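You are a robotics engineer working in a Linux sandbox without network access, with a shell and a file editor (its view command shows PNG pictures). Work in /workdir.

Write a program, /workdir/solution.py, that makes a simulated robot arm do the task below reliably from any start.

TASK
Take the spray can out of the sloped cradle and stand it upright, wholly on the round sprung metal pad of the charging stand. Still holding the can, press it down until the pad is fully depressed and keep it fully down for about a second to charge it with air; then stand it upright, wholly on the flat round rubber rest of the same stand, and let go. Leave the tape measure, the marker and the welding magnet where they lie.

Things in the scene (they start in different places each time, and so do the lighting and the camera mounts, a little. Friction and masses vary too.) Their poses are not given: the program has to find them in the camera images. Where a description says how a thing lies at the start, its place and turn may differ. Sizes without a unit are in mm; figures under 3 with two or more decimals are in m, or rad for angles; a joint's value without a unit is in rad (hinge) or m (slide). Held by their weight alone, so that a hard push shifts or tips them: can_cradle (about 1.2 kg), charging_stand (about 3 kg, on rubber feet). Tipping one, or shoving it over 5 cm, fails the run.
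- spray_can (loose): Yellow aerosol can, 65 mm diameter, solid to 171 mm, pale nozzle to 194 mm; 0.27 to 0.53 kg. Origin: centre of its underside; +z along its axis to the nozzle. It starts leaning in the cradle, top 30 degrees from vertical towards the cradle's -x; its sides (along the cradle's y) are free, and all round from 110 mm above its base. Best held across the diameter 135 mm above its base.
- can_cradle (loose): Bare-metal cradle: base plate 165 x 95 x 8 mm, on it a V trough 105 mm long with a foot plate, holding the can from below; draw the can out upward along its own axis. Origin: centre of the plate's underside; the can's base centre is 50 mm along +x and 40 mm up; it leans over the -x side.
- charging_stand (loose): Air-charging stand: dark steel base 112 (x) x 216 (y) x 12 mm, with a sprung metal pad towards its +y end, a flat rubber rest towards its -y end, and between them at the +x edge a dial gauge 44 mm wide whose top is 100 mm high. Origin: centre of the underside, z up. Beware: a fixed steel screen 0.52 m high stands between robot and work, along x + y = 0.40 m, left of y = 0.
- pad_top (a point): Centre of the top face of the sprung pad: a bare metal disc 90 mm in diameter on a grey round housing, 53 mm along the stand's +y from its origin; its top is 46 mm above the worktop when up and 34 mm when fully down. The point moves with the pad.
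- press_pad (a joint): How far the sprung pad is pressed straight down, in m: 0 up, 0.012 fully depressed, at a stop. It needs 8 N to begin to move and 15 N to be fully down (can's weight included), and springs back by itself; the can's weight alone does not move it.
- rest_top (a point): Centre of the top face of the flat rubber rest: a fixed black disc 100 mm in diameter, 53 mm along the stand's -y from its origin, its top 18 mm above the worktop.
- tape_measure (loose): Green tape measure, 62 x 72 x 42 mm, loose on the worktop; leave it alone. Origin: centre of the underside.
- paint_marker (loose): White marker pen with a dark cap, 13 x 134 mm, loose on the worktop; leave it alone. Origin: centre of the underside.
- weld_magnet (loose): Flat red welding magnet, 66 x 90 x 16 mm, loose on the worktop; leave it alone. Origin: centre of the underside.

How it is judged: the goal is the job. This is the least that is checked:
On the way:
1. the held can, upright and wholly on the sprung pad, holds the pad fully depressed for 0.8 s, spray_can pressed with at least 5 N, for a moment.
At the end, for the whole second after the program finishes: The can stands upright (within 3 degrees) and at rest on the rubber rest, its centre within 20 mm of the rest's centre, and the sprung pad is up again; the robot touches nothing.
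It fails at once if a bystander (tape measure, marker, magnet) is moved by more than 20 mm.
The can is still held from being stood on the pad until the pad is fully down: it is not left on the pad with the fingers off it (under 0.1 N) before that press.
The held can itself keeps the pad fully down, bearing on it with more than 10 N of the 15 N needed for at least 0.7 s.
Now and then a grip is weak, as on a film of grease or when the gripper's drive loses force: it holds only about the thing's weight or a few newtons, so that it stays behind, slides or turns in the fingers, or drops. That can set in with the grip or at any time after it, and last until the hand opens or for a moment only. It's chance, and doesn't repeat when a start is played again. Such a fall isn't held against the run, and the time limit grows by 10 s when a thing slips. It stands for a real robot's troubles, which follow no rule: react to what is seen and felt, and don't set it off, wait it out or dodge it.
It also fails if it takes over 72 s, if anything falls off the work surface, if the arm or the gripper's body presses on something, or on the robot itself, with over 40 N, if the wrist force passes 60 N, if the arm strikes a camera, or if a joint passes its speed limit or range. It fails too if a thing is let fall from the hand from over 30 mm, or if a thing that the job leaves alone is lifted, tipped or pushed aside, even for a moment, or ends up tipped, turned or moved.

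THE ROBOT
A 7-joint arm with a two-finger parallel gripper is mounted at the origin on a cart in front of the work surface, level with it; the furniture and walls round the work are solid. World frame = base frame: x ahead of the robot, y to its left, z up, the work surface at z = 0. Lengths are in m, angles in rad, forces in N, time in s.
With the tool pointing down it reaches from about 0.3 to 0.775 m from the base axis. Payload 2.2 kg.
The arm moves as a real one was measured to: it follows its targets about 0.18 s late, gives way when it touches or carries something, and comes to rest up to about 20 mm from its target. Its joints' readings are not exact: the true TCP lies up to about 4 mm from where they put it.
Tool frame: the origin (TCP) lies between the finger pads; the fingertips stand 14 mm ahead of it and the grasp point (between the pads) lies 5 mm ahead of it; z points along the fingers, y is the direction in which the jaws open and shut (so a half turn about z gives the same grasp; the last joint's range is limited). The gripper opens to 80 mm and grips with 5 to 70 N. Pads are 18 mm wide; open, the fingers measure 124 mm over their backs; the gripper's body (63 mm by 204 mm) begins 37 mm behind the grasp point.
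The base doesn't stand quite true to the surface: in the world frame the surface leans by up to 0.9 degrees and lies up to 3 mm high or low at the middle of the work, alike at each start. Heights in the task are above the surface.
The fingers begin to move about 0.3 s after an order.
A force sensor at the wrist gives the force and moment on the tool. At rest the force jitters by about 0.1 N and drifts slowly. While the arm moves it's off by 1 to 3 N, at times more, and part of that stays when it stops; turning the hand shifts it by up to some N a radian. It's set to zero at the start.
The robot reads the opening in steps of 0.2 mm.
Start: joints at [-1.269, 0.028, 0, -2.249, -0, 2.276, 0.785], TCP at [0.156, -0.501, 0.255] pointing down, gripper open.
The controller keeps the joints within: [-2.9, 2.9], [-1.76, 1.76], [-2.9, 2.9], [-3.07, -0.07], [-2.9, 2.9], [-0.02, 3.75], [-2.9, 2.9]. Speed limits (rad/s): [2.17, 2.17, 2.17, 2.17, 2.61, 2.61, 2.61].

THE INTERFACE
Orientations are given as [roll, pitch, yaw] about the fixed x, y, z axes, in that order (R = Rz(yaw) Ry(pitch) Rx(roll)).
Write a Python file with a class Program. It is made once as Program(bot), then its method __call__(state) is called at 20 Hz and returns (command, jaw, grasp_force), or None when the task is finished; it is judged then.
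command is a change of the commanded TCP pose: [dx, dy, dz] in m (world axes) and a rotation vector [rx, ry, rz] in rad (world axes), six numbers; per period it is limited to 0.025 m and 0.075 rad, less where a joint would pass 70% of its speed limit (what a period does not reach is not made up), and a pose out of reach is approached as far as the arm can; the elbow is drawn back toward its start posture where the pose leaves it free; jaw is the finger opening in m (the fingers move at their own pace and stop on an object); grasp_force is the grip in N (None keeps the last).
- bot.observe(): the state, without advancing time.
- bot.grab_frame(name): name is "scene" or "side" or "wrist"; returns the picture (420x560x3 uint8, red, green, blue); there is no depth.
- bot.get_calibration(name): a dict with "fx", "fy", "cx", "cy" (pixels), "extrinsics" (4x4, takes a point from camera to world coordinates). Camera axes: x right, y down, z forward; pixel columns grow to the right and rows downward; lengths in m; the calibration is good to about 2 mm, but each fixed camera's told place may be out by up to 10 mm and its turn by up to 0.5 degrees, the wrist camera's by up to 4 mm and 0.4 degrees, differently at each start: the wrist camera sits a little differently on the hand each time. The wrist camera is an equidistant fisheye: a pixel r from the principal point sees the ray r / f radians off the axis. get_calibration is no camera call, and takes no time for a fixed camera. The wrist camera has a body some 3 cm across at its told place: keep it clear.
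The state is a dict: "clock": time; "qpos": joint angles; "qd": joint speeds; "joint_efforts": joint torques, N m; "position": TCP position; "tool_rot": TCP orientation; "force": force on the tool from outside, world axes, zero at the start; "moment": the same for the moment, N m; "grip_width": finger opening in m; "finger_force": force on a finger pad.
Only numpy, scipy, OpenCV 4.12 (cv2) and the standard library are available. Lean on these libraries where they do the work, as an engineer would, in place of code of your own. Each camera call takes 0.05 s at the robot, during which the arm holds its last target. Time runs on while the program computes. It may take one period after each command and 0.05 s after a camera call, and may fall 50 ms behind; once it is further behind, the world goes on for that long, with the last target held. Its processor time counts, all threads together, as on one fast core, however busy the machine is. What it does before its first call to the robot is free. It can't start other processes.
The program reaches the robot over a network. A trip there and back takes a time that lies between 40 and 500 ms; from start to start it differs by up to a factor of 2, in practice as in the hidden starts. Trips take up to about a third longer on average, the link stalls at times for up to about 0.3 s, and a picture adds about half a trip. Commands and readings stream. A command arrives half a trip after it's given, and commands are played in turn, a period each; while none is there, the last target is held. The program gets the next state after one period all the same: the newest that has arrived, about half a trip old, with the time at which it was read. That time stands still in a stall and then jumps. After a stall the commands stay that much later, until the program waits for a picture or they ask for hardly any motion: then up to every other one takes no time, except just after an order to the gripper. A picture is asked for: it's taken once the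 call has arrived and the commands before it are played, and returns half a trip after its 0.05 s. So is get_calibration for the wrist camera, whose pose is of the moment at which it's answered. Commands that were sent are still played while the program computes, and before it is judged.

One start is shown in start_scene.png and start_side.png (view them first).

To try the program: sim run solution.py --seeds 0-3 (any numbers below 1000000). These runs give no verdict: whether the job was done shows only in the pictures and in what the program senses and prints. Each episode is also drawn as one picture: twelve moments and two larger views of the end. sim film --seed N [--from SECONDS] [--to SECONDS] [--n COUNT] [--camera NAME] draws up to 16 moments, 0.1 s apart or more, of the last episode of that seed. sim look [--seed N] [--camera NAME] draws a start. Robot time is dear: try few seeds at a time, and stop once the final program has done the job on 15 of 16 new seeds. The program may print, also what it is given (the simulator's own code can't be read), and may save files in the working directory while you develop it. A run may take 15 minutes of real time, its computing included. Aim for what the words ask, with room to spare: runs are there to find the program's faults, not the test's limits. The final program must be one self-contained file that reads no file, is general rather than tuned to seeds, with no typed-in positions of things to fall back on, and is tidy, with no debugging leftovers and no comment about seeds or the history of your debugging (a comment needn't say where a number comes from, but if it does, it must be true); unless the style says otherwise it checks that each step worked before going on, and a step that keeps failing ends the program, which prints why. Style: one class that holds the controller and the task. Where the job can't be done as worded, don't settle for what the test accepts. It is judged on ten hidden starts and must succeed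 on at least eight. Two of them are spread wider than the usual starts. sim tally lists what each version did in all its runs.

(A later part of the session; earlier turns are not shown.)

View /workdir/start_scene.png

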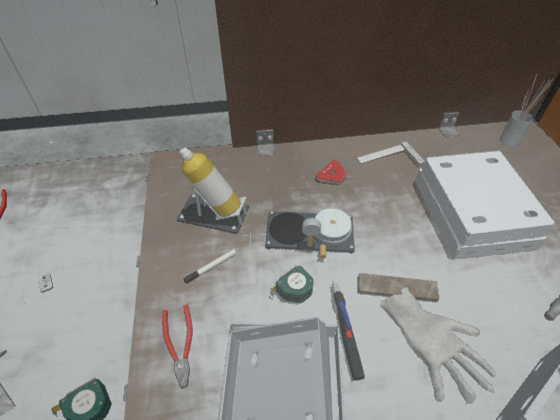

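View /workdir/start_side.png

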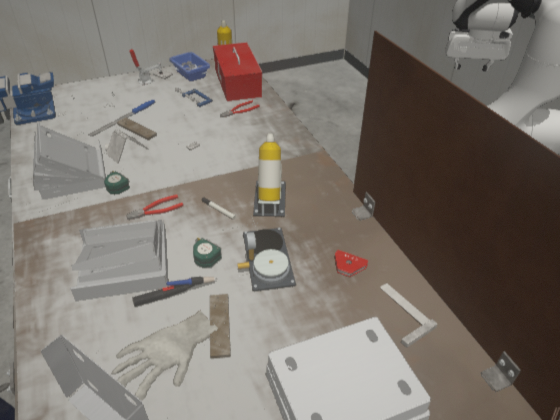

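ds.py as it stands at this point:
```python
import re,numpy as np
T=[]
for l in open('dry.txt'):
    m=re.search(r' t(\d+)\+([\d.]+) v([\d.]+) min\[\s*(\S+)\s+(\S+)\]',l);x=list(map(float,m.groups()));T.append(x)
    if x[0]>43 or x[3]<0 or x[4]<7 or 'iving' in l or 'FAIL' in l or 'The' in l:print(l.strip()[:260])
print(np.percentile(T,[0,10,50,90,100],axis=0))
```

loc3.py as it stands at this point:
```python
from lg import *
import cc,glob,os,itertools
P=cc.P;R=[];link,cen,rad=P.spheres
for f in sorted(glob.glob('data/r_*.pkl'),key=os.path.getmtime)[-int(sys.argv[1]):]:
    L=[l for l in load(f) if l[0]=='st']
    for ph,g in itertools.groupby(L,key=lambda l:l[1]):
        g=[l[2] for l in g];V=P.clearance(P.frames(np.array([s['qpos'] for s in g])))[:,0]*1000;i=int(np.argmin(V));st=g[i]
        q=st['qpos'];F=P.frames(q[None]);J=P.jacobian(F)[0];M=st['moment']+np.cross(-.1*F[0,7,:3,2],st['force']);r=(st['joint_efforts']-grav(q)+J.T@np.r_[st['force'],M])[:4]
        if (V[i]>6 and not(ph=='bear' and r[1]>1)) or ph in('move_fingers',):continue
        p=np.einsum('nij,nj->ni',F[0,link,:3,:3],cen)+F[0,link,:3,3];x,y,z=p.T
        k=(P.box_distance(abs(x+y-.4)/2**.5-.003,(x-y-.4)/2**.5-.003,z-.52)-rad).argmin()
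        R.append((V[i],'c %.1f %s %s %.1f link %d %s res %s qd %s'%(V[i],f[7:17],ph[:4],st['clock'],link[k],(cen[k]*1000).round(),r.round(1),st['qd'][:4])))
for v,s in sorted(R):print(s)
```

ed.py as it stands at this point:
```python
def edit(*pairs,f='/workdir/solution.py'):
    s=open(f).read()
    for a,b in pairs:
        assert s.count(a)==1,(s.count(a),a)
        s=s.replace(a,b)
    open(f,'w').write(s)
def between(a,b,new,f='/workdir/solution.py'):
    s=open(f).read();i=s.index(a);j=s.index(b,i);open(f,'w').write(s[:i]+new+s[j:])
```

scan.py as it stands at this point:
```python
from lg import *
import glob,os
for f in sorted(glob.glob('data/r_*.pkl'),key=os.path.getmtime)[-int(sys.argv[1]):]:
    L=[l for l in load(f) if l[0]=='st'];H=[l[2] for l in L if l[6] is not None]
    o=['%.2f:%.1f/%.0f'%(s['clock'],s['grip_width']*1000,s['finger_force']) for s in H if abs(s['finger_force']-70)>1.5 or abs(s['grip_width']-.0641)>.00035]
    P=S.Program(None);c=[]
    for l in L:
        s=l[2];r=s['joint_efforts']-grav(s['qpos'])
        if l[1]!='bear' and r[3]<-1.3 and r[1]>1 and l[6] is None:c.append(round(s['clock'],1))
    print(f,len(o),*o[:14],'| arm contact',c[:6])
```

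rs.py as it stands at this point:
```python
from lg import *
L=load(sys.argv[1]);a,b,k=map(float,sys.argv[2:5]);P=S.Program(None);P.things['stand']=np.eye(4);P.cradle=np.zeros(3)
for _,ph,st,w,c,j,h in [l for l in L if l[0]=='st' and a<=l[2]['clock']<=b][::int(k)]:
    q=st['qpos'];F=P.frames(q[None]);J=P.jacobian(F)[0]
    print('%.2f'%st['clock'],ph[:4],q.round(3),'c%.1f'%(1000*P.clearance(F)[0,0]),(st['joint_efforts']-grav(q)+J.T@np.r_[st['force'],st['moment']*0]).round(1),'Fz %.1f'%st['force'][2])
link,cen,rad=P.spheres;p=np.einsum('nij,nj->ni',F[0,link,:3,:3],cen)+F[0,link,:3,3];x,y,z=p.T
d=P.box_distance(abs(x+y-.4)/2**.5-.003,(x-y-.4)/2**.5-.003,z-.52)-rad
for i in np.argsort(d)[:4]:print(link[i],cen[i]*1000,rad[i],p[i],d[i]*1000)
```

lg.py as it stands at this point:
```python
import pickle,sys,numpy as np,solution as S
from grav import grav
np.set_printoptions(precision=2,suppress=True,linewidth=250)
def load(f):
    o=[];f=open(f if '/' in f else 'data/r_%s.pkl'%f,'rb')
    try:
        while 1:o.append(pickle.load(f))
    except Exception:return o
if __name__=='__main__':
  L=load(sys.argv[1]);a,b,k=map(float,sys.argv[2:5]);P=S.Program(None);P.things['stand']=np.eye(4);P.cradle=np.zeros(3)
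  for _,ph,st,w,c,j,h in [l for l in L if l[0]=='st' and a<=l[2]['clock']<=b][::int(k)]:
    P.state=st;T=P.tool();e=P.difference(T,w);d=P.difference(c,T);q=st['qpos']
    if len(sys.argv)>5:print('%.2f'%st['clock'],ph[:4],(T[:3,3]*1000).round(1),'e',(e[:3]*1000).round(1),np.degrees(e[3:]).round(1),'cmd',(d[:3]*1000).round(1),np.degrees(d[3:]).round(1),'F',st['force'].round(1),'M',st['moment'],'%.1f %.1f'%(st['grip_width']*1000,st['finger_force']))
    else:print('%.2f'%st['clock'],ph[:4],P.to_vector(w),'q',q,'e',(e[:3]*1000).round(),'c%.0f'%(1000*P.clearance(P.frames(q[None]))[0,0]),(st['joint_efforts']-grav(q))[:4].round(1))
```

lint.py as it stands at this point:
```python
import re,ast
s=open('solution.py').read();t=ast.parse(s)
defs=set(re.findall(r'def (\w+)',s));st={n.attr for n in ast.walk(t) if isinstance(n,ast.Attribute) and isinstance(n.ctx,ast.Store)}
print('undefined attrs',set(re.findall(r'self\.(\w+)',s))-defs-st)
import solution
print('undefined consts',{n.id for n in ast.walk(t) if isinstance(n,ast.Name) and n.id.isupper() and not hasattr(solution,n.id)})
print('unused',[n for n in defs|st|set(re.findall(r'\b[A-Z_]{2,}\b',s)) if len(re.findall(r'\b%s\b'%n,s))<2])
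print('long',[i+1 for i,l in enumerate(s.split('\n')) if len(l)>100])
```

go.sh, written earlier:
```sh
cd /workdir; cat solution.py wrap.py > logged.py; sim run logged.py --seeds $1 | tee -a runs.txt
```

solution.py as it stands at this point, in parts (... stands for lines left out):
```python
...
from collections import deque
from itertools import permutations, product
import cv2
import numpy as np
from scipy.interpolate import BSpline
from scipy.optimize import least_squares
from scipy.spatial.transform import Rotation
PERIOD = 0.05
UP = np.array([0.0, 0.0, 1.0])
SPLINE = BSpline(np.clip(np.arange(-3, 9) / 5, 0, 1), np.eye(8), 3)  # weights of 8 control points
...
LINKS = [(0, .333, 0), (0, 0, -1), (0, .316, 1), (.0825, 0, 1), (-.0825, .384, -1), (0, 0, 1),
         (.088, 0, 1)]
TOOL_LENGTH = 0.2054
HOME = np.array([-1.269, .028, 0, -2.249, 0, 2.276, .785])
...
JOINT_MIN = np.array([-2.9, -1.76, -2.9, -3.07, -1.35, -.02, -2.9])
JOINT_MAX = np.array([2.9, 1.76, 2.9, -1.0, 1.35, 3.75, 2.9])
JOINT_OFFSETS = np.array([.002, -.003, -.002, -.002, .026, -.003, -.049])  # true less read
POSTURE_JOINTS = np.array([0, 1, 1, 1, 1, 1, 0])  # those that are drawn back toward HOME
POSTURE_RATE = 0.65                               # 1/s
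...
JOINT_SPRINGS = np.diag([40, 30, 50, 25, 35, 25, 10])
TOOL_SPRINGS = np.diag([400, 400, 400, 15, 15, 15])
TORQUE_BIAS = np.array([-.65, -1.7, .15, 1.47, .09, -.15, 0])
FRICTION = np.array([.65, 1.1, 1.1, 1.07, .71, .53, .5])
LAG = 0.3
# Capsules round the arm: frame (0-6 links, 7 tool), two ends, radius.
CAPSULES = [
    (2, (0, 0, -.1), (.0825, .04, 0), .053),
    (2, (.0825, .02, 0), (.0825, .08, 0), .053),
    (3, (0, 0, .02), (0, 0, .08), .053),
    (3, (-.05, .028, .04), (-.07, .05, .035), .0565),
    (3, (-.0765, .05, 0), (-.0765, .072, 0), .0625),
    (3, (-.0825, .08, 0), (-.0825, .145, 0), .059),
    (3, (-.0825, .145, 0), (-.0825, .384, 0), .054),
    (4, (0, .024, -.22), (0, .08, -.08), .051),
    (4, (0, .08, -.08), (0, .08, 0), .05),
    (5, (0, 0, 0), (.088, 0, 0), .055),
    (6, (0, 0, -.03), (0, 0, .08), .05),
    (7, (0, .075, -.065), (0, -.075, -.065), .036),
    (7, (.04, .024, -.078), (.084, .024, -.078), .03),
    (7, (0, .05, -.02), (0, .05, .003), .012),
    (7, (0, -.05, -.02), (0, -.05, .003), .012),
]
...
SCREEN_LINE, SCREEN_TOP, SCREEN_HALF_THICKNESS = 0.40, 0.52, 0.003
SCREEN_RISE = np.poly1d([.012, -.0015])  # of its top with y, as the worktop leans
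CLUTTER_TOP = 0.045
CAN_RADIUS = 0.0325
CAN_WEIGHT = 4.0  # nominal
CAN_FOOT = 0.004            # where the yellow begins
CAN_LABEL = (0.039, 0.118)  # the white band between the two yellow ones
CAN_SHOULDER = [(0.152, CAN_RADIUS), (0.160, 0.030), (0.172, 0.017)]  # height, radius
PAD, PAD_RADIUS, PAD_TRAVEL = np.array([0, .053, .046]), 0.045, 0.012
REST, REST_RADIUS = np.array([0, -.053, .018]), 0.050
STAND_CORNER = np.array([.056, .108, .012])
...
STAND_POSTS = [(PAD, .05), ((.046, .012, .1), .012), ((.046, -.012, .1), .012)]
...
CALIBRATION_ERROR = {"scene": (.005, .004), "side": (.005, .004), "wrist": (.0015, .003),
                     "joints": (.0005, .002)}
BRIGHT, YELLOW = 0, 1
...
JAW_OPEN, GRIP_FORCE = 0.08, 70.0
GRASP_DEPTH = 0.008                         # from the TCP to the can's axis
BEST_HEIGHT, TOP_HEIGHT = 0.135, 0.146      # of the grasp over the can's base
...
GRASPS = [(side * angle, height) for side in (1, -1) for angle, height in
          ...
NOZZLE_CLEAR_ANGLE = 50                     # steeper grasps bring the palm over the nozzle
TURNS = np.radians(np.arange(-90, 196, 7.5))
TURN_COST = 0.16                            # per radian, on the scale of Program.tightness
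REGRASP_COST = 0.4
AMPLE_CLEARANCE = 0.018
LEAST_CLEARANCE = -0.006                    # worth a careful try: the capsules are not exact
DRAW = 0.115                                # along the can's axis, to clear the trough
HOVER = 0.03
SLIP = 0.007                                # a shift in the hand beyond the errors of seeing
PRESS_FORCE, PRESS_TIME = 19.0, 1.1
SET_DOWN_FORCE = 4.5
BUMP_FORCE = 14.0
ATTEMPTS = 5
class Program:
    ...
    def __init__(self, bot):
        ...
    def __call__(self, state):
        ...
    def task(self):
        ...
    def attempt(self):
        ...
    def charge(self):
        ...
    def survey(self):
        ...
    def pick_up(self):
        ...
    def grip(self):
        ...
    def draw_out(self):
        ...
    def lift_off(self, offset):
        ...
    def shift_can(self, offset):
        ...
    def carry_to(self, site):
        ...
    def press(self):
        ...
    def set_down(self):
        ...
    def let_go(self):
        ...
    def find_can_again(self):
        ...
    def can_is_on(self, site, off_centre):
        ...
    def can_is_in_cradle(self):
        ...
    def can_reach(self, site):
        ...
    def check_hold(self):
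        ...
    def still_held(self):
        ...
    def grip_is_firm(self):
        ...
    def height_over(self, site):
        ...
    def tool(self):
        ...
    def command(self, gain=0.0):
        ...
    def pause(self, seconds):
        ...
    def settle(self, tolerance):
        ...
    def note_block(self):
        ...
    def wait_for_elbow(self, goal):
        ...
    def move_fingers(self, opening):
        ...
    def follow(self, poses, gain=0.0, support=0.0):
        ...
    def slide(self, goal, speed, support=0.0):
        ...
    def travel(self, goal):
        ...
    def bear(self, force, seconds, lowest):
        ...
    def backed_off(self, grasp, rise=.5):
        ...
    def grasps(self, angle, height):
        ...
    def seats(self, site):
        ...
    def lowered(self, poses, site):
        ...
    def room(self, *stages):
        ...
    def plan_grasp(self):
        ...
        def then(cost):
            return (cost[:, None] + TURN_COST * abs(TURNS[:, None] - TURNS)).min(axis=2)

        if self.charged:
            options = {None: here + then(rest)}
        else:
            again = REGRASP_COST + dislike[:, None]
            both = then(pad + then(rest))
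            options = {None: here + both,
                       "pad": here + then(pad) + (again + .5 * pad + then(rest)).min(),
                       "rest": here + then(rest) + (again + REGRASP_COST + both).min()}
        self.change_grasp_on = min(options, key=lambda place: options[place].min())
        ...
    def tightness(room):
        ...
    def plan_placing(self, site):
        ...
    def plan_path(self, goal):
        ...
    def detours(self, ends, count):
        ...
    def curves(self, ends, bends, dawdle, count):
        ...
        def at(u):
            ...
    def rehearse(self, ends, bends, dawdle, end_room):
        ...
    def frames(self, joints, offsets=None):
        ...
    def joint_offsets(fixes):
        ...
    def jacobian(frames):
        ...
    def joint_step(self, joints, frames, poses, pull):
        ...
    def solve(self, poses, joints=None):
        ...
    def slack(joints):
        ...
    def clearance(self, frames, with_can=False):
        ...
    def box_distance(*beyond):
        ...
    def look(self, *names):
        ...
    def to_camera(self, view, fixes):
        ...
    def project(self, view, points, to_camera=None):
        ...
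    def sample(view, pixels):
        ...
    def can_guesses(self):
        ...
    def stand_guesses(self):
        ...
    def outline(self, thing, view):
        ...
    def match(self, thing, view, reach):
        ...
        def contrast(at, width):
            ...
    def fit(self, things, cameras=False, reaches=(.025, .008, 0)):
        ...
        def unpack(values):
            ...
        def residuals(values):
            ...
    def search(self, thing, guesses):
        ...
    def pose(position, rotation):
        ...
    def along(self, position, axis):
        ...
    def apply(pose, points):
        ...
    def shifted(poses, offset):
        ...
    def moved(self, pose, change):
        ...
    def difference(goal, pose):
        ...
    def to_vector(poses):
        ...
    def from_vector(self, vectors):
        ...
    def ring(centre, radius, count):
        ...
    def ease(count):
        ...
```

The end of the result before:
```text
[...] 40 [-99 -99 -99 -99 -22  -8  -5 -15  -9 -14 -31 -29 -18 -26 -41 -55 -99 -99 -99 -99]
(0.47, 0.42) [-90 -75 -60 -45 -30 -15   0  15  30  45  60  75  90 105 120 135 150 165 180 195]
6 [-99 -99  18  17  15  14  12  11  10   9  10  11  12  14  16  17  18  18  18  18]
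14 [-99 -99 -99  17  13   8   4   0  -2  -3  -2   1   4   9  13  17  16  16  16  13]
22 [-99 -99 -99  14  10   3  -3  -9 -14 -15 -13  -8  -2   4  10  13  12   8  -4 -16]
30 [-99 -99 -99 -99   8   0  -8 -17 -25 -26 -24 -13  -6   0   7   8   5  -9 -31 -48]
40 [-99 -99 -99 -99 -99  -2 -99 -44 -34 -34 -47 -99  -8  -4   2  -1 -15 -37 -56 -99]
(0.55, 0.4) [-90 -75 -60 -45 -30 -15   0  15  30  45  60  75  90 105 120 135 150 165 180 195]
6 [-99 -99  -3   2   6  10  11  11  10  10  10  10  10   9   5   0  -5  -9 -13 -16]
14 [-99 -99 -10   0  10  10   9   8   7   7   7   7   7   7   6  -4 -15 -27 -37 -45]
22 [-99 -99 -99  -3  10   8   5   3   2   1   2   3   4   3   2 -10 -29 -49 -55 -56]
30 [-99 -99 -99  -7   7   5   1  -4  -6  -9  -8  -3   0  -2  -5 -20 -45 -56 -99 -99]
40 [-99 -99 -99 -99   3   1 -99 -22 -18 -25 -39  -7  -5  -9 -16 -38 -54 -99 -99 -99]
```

```bash
cd /workdir; export OMP_NUM_THREADS=1 OPENBLAS_NUM_THREADS=1; sed -i 's/\.035), \.0565)/.035), .055)/' solution.py; python3 dry.py 90 170 | sed 's/The hand pressed .. mm down on the pad.//' > dry.txt; python3 ds.py | grep -v 'min\[ *[3-9]\.\|min\[1[0-9]'; grep Giving dry.txt; sh go.sh 101-101;  python3 loc3.py 1 | cut -c1-100
```

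```text
99 noz[0.65 0.13] pad[0.49 0.44] rest[0.54 0.35] t42+1.7 v1.3 min[-1.  9.] | grasp -40 e0.8 y86 c9 | pad 3.6s e1.6 y-7 c3 | grasp -22 e1.3 y-45 c13 | rest 1.4s e1.7 y-52 c7 tmin 28.4  Charged.
101 noz[0.68 0.1 ] pad[0.52 0.41] rest[0.6  0.34] t35+1.3 v1.4 min[-1. 10.] | grasp -22 e0.9 y93 c2 | pad 3.4s e1.1 y-37 c10 | rest 1.4s e1.3 y-14 c-0 tmin 32.6
112 noz[0.46 0.35] pad[0.53 0.21] rest[0.61 0.14] t37+1.6 v1.2 min[-1. 19.] | grasp 40 e0.3 y83 c16 | pad 3.5s e0.7 y97 c11 | grasp 22 e0.8 y75 c13 | rest 1.4s e1.2 y89 c-1 tmin 35.7  Charged.
116 noz[0.51 0.36] pad[0.53 0.21] rest[0.63 0.16] t37+1.5 v1.2 min[-1. 18.] | grasp 40 e0.2 y121 c13 | pad 3.6s e1.4 y97 c11 | grasp 22 e1.3 y67 c14 | rest 1.5s e1.1 y105 c-1 tmin 34.8  Charged.
119 noz[0.67 0.06] pad[0.52 0.45] rest[0.61 0.38] t33+1.3 v1.4 min[-4. 13.] | grasp -22 e0.3 y77 c10 | pad 3.6s e1.1 y-15 c7 | rest 1.5s e1.2 y22 c-3 tmin 30.8
132 noz[0.55 0.36] pad[0.54 0.21] rest[0.61 0.14] t46+2.0 v1.2 min[-2.  6.] | grasp 40 e0.8 y134 c8 | pad 3.6s e0.8 y97 c10 | grasp 58 e1.2 y112 c3 | rest 1.3s e1.4 y-67 c1 tmin 42.3  Charged.
147 noz[0.67 0.09] pad[0.54 0.46] rest[0.6  0.38] t33+1.2 v1.3 min[-3. 17.] | grasp -22 e1.0 y100 c9 | pad 3.7s e1.1 y7 c5 | rest 1.4s e1.0 y14 c-2 tmin 30.8
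[[30.    1.2   1.2  -4.    2.  ]
 [33.    1.2   1.2   0.   10.  ]
 [37.5   1.6   1.25  5.   19.  ]
 [48.1   2.11  1.4   9.   23.  ]
 [78.    3.3   1.4  11.   25.  ]]
141 noz[0.64 0.13] pad[0.55 0.5 ] rest[0.53 0.39] t78+3.3 v1.4 min[ 4. 18.] | grasp -30 e0.9 y111 c5 | rest 1.5s e0.7 y-37 c6 | grasp -30 e1.8 y-37 c5 | rest 1.5s e1.0 y-37 c5 | grasp -30 e1.4 y-37 c5 | rest 1.5s e1.0 y-37 c5 | grasp -30 e1.7 y-37 c5 | rest 1.4s e1.0 y-37 c5 | grasp -30 e0.8 y-37 c5 | rest 1.4s e1.0 y-37 c5 tmin 63.7 Giving up: the job is not done after 5 grasps 
seed 101: ran (44.11 s, 2.62 s of it while the program computed)
  peaks (forces smoothed over 0.04 s; joint_speed as a share of its limit): {'wrist_N': 20.38, 'joint_speed': 0.53}
  printed:
    /workdir/data/r_3482836678.pkl
    7.2 plan share 0.87 can [636.4 236.4  39.6] lean 31.2 pad [488.7 487.4  48. ] rest [525.1 388.2  19. ] grasp [ 97.5   0.  -30. ] 0.146 None
    17.8 move_fingers None err [0.3 0.4 0.1] [-0.  -0.   0.1] clr [ 1.3 23.6] w 64.2 ff 70 
    19.1 see True 0.91 on stand [  57.6 -244.5   70.8] [  2.9 -28.3] vs expected: top [ 0.1  1.3 -0.7] [0.  0.6]
    21.1 see True 0.94 on stand [  60.4 -291.3  150.2] [  3.3 -27.2] vs expected: top [-0.4 -1.  -1.1] [0.1 1.1]
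    26.7 see True 0.79 on stand [-24.3  57.6  65.9] [ 6.2 -1.8] vs expected: top [ 0.7 -2.1 -2.8] [-1.1  3.1]
    32.8 bear True err [-1.1  0.6  0. ] [ 0.1  0.4 -0.3] clr [ 3.4 96.5] w 64.2 ff 70 F19 above lowest 14.2
    The hand pressed 12 mm down on the pad.
    35.1 see True 0.79 on stand [-1.5 57.3 76.6] [-0.4 -0.8] vs expected: top [0.  0.1 0.2] [-0.1 -0.2]
    37.5 see True 0.80 on stand [ -3.7 -46.3  45.2] [ 0.3 -1.6] vs expected: top [ 0.   0.  -0.2] [ 0.2 -0.7]
    40.2 bear True err [-0.3 -0.3  0. ] [-0.   0.1 -0.1] clr [ 3.6 61.5] w 64.2 ff 70 F4 above lowest 8.1
    42.8 see True 0.96 on stand [ -0.1 -54.   18.2] [0.  0.4] vs expected: top [-0.2 -0.4 -1. ] [0.  0.4]
    Done: the can is charged and stands on the rest.
seed 101 drawn, picture: /workdir/pics/film_44_101.png
1 run
[ 0.7 -0.6  2.1 -2.1 -1.  -3.8  0.2  0.4 -0.9 -0.4]
c 1.3 3482836678 slid 17.9 link 3 [-76.  72.   0.] res [-3.1 -0.7 -2.3  2.8] qd [ 0. -0. -0.  0.]
c 2.0 3482836678 sett 17.0 link 3 [-76.  72.   0.] res [-2.5 -0.3 -2.   2.8] qd [ 0.    0.01 -0.   -
c 3.4 3482836678 slid 33.1 link 3 [-76.  72.   0.] res [ 0.2  0.8 -1.1 -0.1] qd [ 0.   -0.   -0.01  
c 3.4 3482836678 bear 32.5 link 3 [-76.  72.   0.] res [ 0.1  2.6 -1.1 -1.4] qd [ 0. -0.  0.  0.]
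c 3.6 3482836678 bear 40.2 link 3 [-76.  72.   0.] res [-2.2 -0.1 -1.4 -0.1] qd [ 0.  0. -0. -0.]
c 3.7 3482836678 slid 41.1 link 3 [-76.  72.   0.] res [-2.  -2.3 -0.8  0.8] qd [ 0. -0.  0.  0.]
```

```bash
cd /workdir; export OMP_NUM_THREADS=1 OPENBLAS_NUM_THREADS=1; python3 - <<'E'
from ed import *
edit(("""then(rest)).min(),
                       "rest": here + then(rest) + (again + REGRASP_COST + both).min()}
""","""then(rest)).min()}
            if not self.can_is_on(REST, REST_RADIUS):
                options["rest"] = here + then(rest) + (again + REGRASP_COST + both).min()
"""))
E
python3 dry.py 141 142; python3 scan.py 1;python3 rs.py 3482836678 30 33 5 | cut -c1-120; python3 lg.py 3482836678 22 33 7 f
```

```text
141 noz[0.64 0.13] pad[0.55 0.5 ] rest[0.53 0.39] t78+3.1 v1.4 min[ 4. 18.] | grasp -30 e0.9 y111 c5 | rest 1.5s e0.7 y-37 c6 | grasp -30 e1.8 y-37 c5 | rest 1.5s e1.0 y-37 c5 | grasp -30 e1.4 y-37 c5 | rest 1.5s e1.0 y-37 c5 | grasp -30 e1.7 y-37 c5 | rest 1.4s e1.0 y-37 c5 | grasp -30 e0.8 y-37 c5 | rest 1.4s e1.0 y-37 c5 tmin 63.7 Giving up: the job is not done after 5 grasps 
data/r_3482836678.pkl 1 22.52:64.2/49 | arm contact [9.4, 9.5]
30.03 bear [ 1.15  0.55 -0.29 -1.72 -0.61  2.26  2.64] c6.5 [-0.9 -0.1 -1.7 -0.9 -0.7  0.1  0.6] Fz -3.6
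30.29 bear [ 1.15  0.55 -0.29 -1.72 -0.61  2.27  2.64] c6.3 [-1.  -0.1 -1.8 -0.8 -0.7  0.2  0.7] Fz -0.1
30.54 bear [ 1.15  0.55 -0.3  -1.73 -0.61  2.27  2.65] c5.9 [-0.8  0.3 -1.6 -1.  -0.6  0.2  0.7] Fz 1.3
30.79 bear [ 1.15  0.56 -0.3  -1.73 -0.61  2.28  2.65] c5.0 [-0.9 -0.4 -1.8 -0.6 -0.4  0.3  0.7] Fz 4.4
31.04 bear [ 1.16  0.56 -0.3  -1.73 -0.61  2.29  2.65] c4.3 [-0.7 -0.3 -1.6 -0.7 -0.3  0.3  0.8] Fz 5.8
31.29 bear [ 1.16  0.56 -0.3  -1.73 -0.61  2.29  2.65] c3.9 [-0.5  1.  -1.4 -1.  -0.3  0.4  0.8] Fz 6.8
31.54 bear [ 1.16  0.56 -0.31 -1.73 -0.61  2.29  2.65] c3.7 [-0.3  1.3 -1.3 -1.1 -0.2  0.5  0.8] Fz 9.9
31.79 bear [ 1.16  0.56 -0.31 -1.73 -0.61  2.29  2.65] c3.7 [ 0.   1.4 -1.1 -1.  -0.2  0.6  0.8] Fz 13.2
32.04 bear [ 1.16  0.56 -0.31 -1.73 -0.61  2.3   2.65] c3.5 [ 0.2  1.6 -1.1 -0.8 -0.2  0.7  0.9] Fz 16.9
32.29 bear [ 1.16  0.56 -0.31 -1.74 -0.61  2.3   2.65] c3.4 [ 0.3  1.8 -1.  -0.7 -0.   0.8  0.9] Fz 18.5
32.54 bear [ 1.16  0.56 -0.31 -1.74 -0.61  2.3   2.65] c3.4 [ 0.3  1.7 -0.9 -0.5  0.4  0.8  0.9] Fz 18.6
32.79 bear [ 1.16  0.56 -0.31 -1.74 -0.61  2.3   2.65] c3.4 [ 0.3  1.2 -1.  -0.   0.7  0.7  0.8] Fz 18.6
3 [-76.5  72.    0. ] 0.0625 [0.18 0.29 0.57] 4.853596901044255
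3 [-76.5  61.    0. ] 0.0625 [0.17 0.28 0.58] 5.289928819280268
3 [-76.5  50.    0. ] 0.0625 [0.17 0.28 0.58] 7.473722632912169
3 [-50.  28.  40.] 0.055 [0.18 0.23 0.58] 9.783307047876493
22.01 trav [698.7 109.8 286.9] e [ -1.3  -1.1 -48. ] [ 0.9 -0.7  2.6] cmd [ 0.2 -0.5 61.3] [-1.9  2.3 -2.1] F [ 0.9 -3.1 -7.3] M [-2.24 -0.52 -0.05] 64.2 70.0
22.37 trav [701.5 111.3 339.5] e [  4.6 -42.7 -55.5] [ 4.5 -0.1  4.9] cmd [-5.1 43.6 67.4] [-5.9  1.2 -4.9] F [ 1.2 -4.4 -7.6] M [-2.21 -0.41 -0.11] 64.2 70.0
22.72 trav [699.4 165.6 402.7] e [ 37.2 -79.5  15.6] [9.4 0.4 3.2] cmd [-38.9  78.9  -5.1] [-11.9   0.4  -3.2] F [ 2.7 -5.3 -4.6] M [-1.82 -0.22 -0.21] 64.2 70.0
23.07 trav [658.2 270.5 384.1] e [ 44.2 -30.1  31.5] [12.1 -0.   6.2] cmd [-46.2  28.9 -21. ] [-14.4   0.5  -6.3] F [ 0.9 -3.1 -6.3] M [-1.41 -0.11 -0.17] 64.2 70.0
23.42 trav [607.3 314.9 343.1] e [ 27.7 -19.5  20.4] [12.2 -1.8 12.3] cmd [-29.5  18.   -9.8] [-14.1   2.  -12.4] F [ 0.6 -5.1 -6.4] M [-1.02 -0.02 -0.15] 64.2 70.0
23.77 trav [568.1 345.3 314.2] e [ 15.7 -28.1  34.1] [ 4.4  0.4 15.4] cmd [-15.6  27.4 -25.4] [ -5.8  -0.3 -15.4] F [-0.8 -5.4 -5.1] M [-0.35 -0.04 -0.21] 64.2 70.0
24.12 trav [540.4 380.2 273.1] e [  6.3 -23.   26.3] [ 0.9  2.4 17.7] cmd [ -4.3  23.5 -19.7] [ -2.2  -2.3 -17.6] F [-1.4 -4.3 -4.7] M [-0.05  0.04 -0.19] 64.2 70.0
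24.47 trav [524.1 405.8 236.2] e [  2.2 -17.   -0.9] [-0.9  4.5 18.8] cmd [-1.7 16.3 10.3] [ -0.1  -4.5 -18.6] F [-1.9 -4.3 -5.9] M [ 0.09  0.13 -0.18] 64.2 70.0
24.82 trav [512.4 423.4 232.8] e [  4.5 -24.8  -2.3] [-1.6  8.9 15.8] cmd [-4.6 23.6 12.9] [  0.7  -8.9 -15.5] F [-1.9 -3.7 -4.9] M [ 0.19  0.21 -0.19] 64.2 70.0
25.17 trav [495.5 448.  233. ] e [  0.9 -23.4  -1.3] [-0.3  9.2 11.1] cmd [ 4.1 26.8  8.6] [ -0.6  -9.1 -10.8] F [-1.8 -2.7 -4.9] M [ 0.43  0.57 -0.13] 64.2 70.0
25.52 trav [482.8 469.7 224.7] e [ -3.8 -15.1  -9.2] [0.1 7.2 6.2] cmd [ 8.8 19.1 17.3] [-1.5 -6.9 -6.1] F [-2.  -2.2 -6.4] M [ 0.67  0.83 -0.1 ] 64.2 70.0
25.87 trav [477.1 483.6 225.1] e [-8.1 -3.5 -8.7] [-1.4  4.3  1.3] cmd [11.3  5.7 17.8] [ 0.9 -4.1 -1. ] F [-1.4 -2.2 -5.8] M [ 0.83  0.95 -0.09] 64.2 70.0
26.22 trav [479.4 484.1 225.1] e [-5.8 -3.1 -8.8] [-1.4  3.5  0.4] cmd [ 6.3  2.3 19.2] [ 1.2 -3.2  0.1] F [-1.3 -2.3 -6.5] M [ 0.85  0.93 -0.07] 64.2 70.0
27.09 slid [480.2 483.6 226.2] e [-4.3 -1.9  0.7] [-0.8  5.2  0.2] cmd [ 5.8  2.  11. ] [ 0.9 -5.2  0.2] F [-0.7 -1.7 -6.1] M [ 0.87  0.98 -0.06] 64.2 70.0
27.44 sett [479.3 481.9 222.5] e [-4.9 -2.7  1. ] [-1.1  3.7 -0.2] cmd [8.4 4.7 8.7] [ 1.3 -3.9  0.6] F [-0.6 -2.  -6.6] M [ 0.9   1.08 -0.07] 64.2 70.0
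27.79 sett [479.5 481.7 217.5] e [-4.7 -2.9 -4. ] [-1.3  3.1 -0.2] cmd [ 8.7  5.1 17.7] [ 2.2 -3.7  0.8] F [-1.  -2.4 -6.5] M [ 0.89  1.13 -0.08] 64.2 70.0
28.07 sett [481.8 482.9 219.1] e [-2.5 -1.7 -2.4] [-0.7  2.6 -0.1] cmd [ 8.3  5.2 18.2] [ 2.2 -3.9  0.7] F [-1.3 -2.4 -6.4] M [ 0.89  1.11 -0.07] 64.2 70.0
28.49 sett [483.9 484.5 221. ] e [-0.3 -0.2 -0.5] [-0.2  2.   0. ] cmd [ 6.5  4.  16.8] [ 1.8 -3.9  0.7] F [-1.  -2.1 -6.4] M [ 0.85  1.16 -0.06] 64.2 70.0
28.84 bear [484.9 485.4 222.4] e [0.6 0.8 3.9] [-0.   1.2  0. ] cmd [ 6.4  3.8 10.6] [ 1.6 -3.8  0.7] F [-1.  -2.3 -6.6] M [ 0.87  1.17 -0.06] 64.2 70.0
29.18 bear [484.3 485.  220.6] e [0.1 0.3 7.1] [ 0.   0.6 -0. ] cmd [8.1 5.3 4.7] [ 1.4 -3.5  0.7] F [-1.1 -2.5 -6.3] M [ 0.85  1.2  -0.06] 64.2 70.0
29.54 bear [484.5 484.7 214.6] e [0.3 0.1 8.1] [-0.1  0.5 -0.1] cmd [7.9 5.6 3.6] [ 1.5 -3.5  0.8] F [-1.2 -2.2 -6.3] M [ 0.84  1.2  -0.06] 64.2 70.0
29.89 bear [485.2 485.2 207.5] e [1.  0.6 8.1] [-0.2  0.2 -0. ] cmd [7.  5.  2.5] [ 1.6 -3.3  0.8] F [-1.4 -2.2 -1.1] M [ 0.32  0.98 -0.13] 64.2 70.0
30.24 bear [485.5 485.1 207.5] e [ 1.3  0.4 15. ] [-0.2 -0.1  0.1] cmd [ 5.6  4.6 -8.5] [ 1.8 -2.6  0.5] F [-1.4 -2.7 -0.8] M [ 0.27  1.06 -0.15] 64.2 70.0
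30.59 bear [485.3 484.8 204.9] e [ 1.1  0.2 19.4] [-0.2 -0.2  0.2] cmd [  5.    4.1 -17.8] [ 1.8 -2.1  0.3] F [-1.4 -2.4  2.3] M [ 0.02  0.84 -0.17] 64.2 70.0
30.94 bear [485.5 484.8 199. ] e [ 1.3  0.1 18.5] [-0.2 -0.1  0.2] cmd [  3.8   3.8 -21.3] [ 1.6 -2.   0.2] F [-2.2 -2.9  5.5] M [-0.26  0.63 -0.22] 64.2 70.0
31.29 bear [485.3 484.7 195.8] e [ 1.1  0.1 22.3] [-0.2 -0.2  0.2] cmd [  3.4   3.4 -28.3] [ 1.6 -1.7  0.1] F [-1.9 -2.3  6.8] M [-0.34  0.44 -0.19] 64.2 70.0
31.64 bear [485.4 484.3 195. ] e [ 1.1 -0.3 28.2] [-0.1 -0.2  0.2] cmd [  2.6   3.2 -38.6] [ 1.4 -1.5 -0. ] F [-2.9 -2.4 11.1] M [-0.74  0.29 -0.28] 64.2 70.0
31.99 bear [485.4 484.2 194.8] e [ 1.2 -0.5 30.4] [-0.1 -0.3  0.3] cmd [  1.6   3.2 -44.9] [ 1.3 -1.2 -0.2] F [-3.6 -2.5 16.2] M [-1.18  0.01 -0.38] 64.2 70.0
32.34 bear [485.3 484.1 194.7] e [ 1.1 -0.5 28.6] [-0.1 -0.4  0.3] cmd [  1.7   4.3 -43.5] [ 1.4 -0.7 -0.5] F [-3.7 -2.5 18.6] M [-1.37 -0.18 -0.38] 64.2 70.0
32.69 bear [485.3 484.1 194.7] e [ 1.1 -0.5 26.2] [-0.1 -0.4  0.3] cmd [  1.6   4.9 -41. ] [ 1.5 -0.6 -0.6] F [-3.6 -2.5 18.7] M [-1.37 -0.19 -0.37] 64.2 70.0
```

```bash
cd /workdir; python3 lint.py; md5sum solution.py; sim run solution.py --seeds 200-203 | tee final2.txt | grep -v drawn; sim tally | tail -1
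```

```text
undefined attrs set()
undefined consts set()
unused ['__init__', 'INTER_LINEAR', 'TCP', 'BORDER_REPLICATE', '__call__', 'CC_STAT_AREA']
long []
73c301471c81c1be03696481ad9087cb  solution.py
seed 200: ran (56.58 s, 3.71 s of it while the program computed)
  peaks (forces smoothed over 0.04 s; joint_speed as a share of its limit): {'wrist_N': 20.04, 'joint_speed': 0.5}
  printed:
    The hand pressed 12 mm down on the pad.
    Done: the can is charged and stands on the rest.
seed 201: ran (44.31 s, 3.09 s of it while the program computed)
  peaks (forces smoothed over 0.04 s; joint_speed as a share of its limit): {'wrist_N': 22.7, 'joint_speed': 0.49}
  printed:
    The hand pressed 11 mm down on the pad.
    Charged. Changing the grasp on the pad before going on to the rest.
    Done: the can is charged and stands on the rest.
seed 202: ran (40.2 s, 2.77 s of it while the program computed)
  peaks (forces smoothed over 0.04 s; joint_speed as a share of its limit): {'wrist_N': 22.55, 'joint_speed': 0.5}
  printed:
    The hand pressed 14 mm down on the pad.
    Done: the can is charged and stands on the rest.
seed 203: ran (46.36 s, 2.81 s of it while the program computed)
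  peaks (forces smoothed over 0.04 s; joint_speed as a share of its limit): {'wrist_N': 22.77, 'joint_speed': 0.5}
  printed:
    The hand pressed 13 mm down on the pad.
    Charged. Changing the grasp on the pad before going on to the rest.
    Done: the can is charged and stands on the rest.
4 run
version 20, solution.py as it stands: 4 runs, on seeds 200-203; peak wrist force 23 N, highest fall 0 mm, largest shift of a thing to be left alone 2 mm
```

View /workdir/pics/film_48_200.png

```bash
cd /workdir; sim run solution.py --seeds 204-207 | tee -a final2.txt | grep -v drawn; sim tally | tail -1; ls pics | grep _20
```

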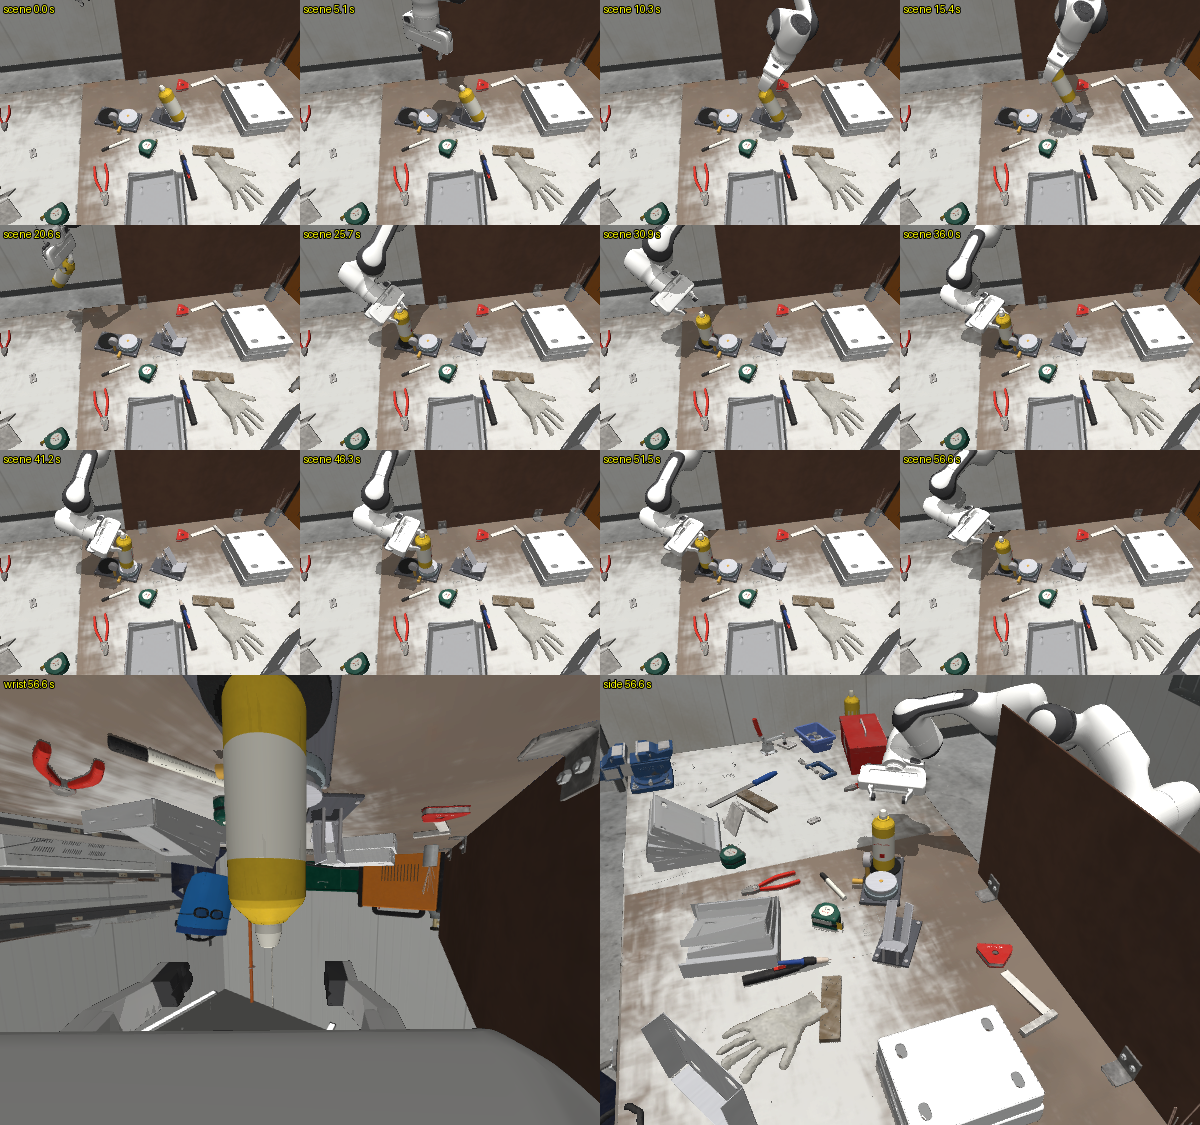

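```text
seed 204: ran (53.97 s, 3.75 s of it while the program computed)
  peaks (forces smoothed over 0.04 s; joint_speed as a share of its limit): {'wrist_N': 20.56, 'joint_speed': 0.5}
  printed:
    The hand pressed 12 mm down on the pad.
    Done: the can is charged and stands on the rest.
seed 205: ran (43.57 s, 3.36 s of it while the program computed)
  peaks (forces smoothed over 0.04 s; joint_speed as a share of its limit): {'wrist_N': 19.8, 'joint_speed': 0.5}
  printed:
    The hand pressed 13 mm down on the pad.
    Done: the can is charged and stands on the rest.
seed 206: ran (41.21 s, 2.82 s of it while the program computed)
  peaks (forces smoothed over 0.04 s; joint_speed as a share of its limit): {'wrist_N': 24.05, 'joint_speed': 0.5}
  printed:
    The hand pressed 14 mm down on the pad.
    Done: the can is charged and stands on the rest.
seed 207: ran (55.73 s, 3.84 s of it while the program computed)
  peaks (forces smoothed over 0.04 s; joint_speed as a share of its limit): {'wrist_N': 20.98, 'joint_speed': 0.5}
  printed:
    The hand pressed 11 mm down on the pad.
    Done: the can is charged and stands on the rest.
4 run
version 20, solution.py as it stands: 8 runs, on seeds 200-207; peak wrist force 24 N, highest fall 0 mm, largest shift of a thing to be left alone 2 mm
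film_48_200.png
film_48_201.png
film_48_202.png
film_48_203.png
film_52_204.png
film_52_205.png
film_52_206.png
film_52_207.png
look_20.png
```

```bash
cd /workdir; sim run solution.py --seeds 208-211 | tee -a final2.txt | grep -v drawn; sim tally | tail -1
```

```text
seed 208: ran (45.81 s, 3.17 s of it while the program computed)
  peaks (forces smoothed over 0.04 s; joint_speed as a share of its limit): {'wrist_N': 19.83, 'joint_speed': 0.49}
  printed:
    The hand pressed 11 mm down on the pad.
    Charged. Changing the grasp on the pad before going on to the rest.
    Done: the can is charged and stands on the rest.
seed 209: ran (42.3 s, 2.8 s of it while the program computed)
  peaks (forces smoothed over 0.04 s; joint_speed as a share of its limit): {'wrist_N': 22.48, 'joint_speed': 0.57}
  printed:
    The hand pressed 12 mm down on the pad.
    Done: the can is charged and stands on the rest.
seed 210: ran (38.63 s, 2.98 s of it while the program computed)
  peaks (forces smoothed over 0.04 s; joint_speed as a share of its limit): {'wrist_N': 24.63, 'joint_speed': 0.57}
  printed:
    The hand pressed 11 mm down on the pad.
    Done: the can is charged and stands on the rest.
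seed 211: ran (54.39 s, 3.73 s of it while the program computed)
  peaks (forces smoothed over 0.04 s; joint_speed as a share of its limit): {'wrist_N': 20.89, 'joint_speed': 0.5}
  printed:
    The hand pressed 12 mm down on the pad.
    Done: the can is charged and stands on the rest.
4 run
version 20, solution.py as it stands: 12 runs, on seeds 200-211; peak wrist force 25 N, highest fall 0 mm, largest shift of a thing to be left alone 2 mm
```

```bash
cd /workdir; sim run solution.py --seeds 212-215 | tee -a final2.txt | grep -v drawn; sim tally | tail -8; md5sum solution.py; python3 - <<'E'
import cv2,glob,numpy as np
T=[]
for s in range(200,216):
    im=cv2.imread(glob.glob('pics/film_*_%d.png'%s)[0]);t=cv2.resize(im[770:1040,740:1040],None,fx=1.3,fy=1.3);cv2.putText(t,str(s),(5,22),0,.7,(0,0,255),2);T.append(t)
cv2.imwrite('o.png',np.vstack([np.hstack(T[i:i+4]) for i in range(0,16,4)]))
E
```

View /workdir/o.png

```text
seed 212: ran (42.75 s, 3.15 s of it while the program computed)
  peaks (forces smoothed over 0.04 s; joint_speed as a share of its limit): {'wrist_N': 24.75, 'joint_speed': 0.5}
  printed:
    The hand pressed 10 mm down on the pad.
    Done: the can is charged and stands on the rest.
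seed 213: ran (41.76 s, 2.5 s of it while the program computed)
  peaks (forces smoothed over 0.04 s; joint_speed as a share of its limit): {'wrist_N': 20.73, 'joint_speed': 0.54}
  printed:
    The hand pressed 13 mm down on the pad.
    Done: the can is charged and stands on the rest.
seed 214: ran (43.33 s, 3.01 s of it while the program computed)
  peaks (forces smoothed over 0.04 s; joint_speed as a share of its limit): {'wrist_N': 21.66, 'joint_speed': 0.5}
  printed:
    The hand pressed 13 mm down on the pad.
    Done: the can is charged and stands on the rest.
seed 215: ran (42.9 s, 3.17 s of it while the program computed)
  peaks (forces smoothed over 0.04 s; joint_speed as a share of its limit): {'wrist_N': 21.75, 'joint_speed': 0.5}
  printed:
    The hand pressed 13 mm down on the pad.
    Done: the can is charged and stands on the rest.
4 run
version 13, logged.py: 8 runs, on seeds 10-17; peak wrist force 23 N, highest fall 0 mm, largest shift of a thing to be left alone 312 mm
version 14, logged.py: 2 runs, on seeds 10-11; peak wrist force 23 N, highest fall 0 mm, largest shift of a thing to be left alone 1 mm
version 15, injected.py: 2 runs, on seeds 15-16; peak wrist force 22 N, highest fall 0 mm, largest shift of a thing to be left alone 1 mm
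version 16, solution.py: 4 runs, on seeds 100-103; peak wrist force 22 N, highest fall 1 mm, largest shift of a thing to be left alone 1 mm
version 17, logged.py: 1 runs, on seeds 101; peak wrist force 18 N, highest fall 0 mm, largest shift of a thing to be left alone 0 mm
version 18, logged.py: 1 runs, on seeds 101; peak wrist force 20 N, highest fall 0 mm, largest shift of a thing to be left alone 1 mm
version 19, logged.py: 1 runs, on seeds 101; peak wrist force 20 N, highest fall 0 mm, largest shift of a thing to be left alone 0 mm
version 20, solution.py as it stands: 16 runs, on seeds 200-215; peak wrist force 25 N, highest fall 0 mm, largest shift of a thing to be left alone 2 mm
73c301471c81c1be03696481ad9087cb  solution.py
```

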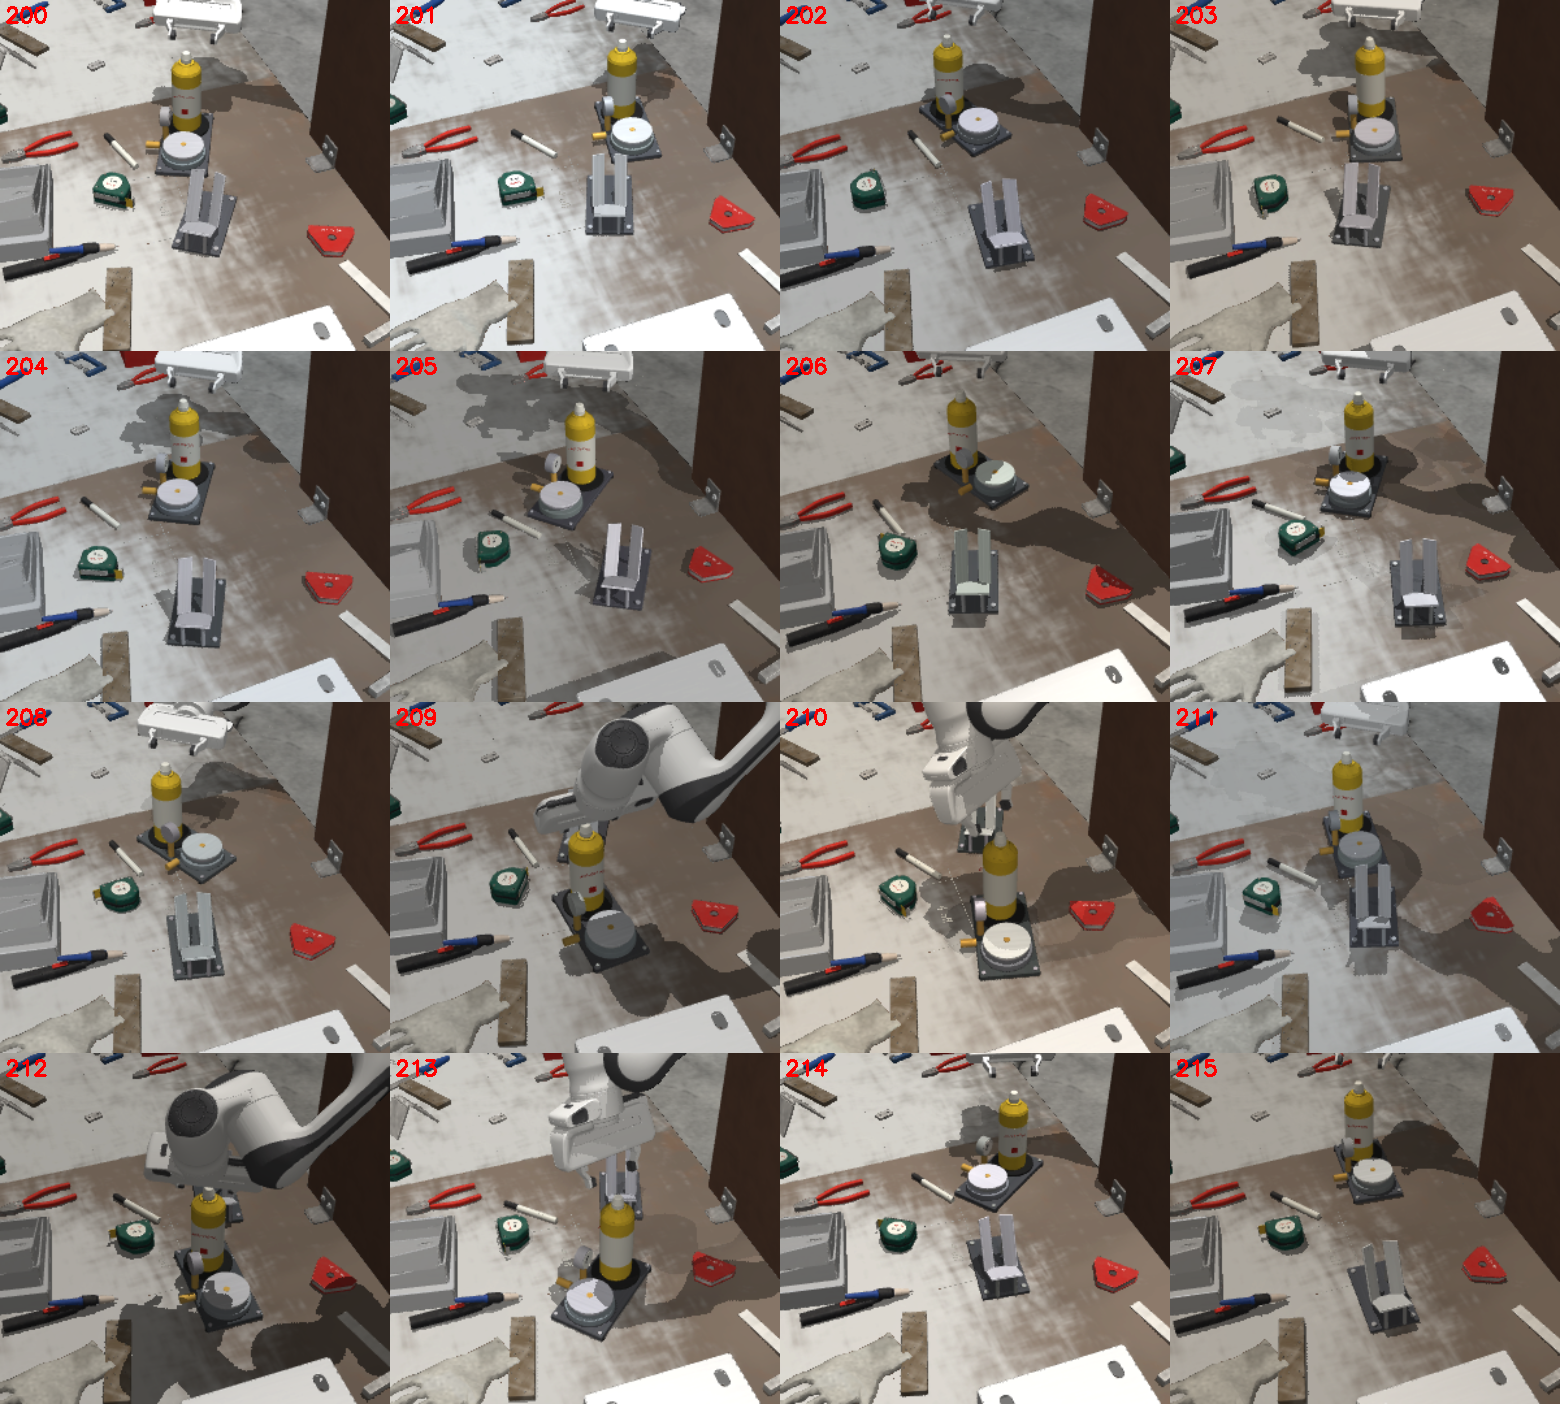

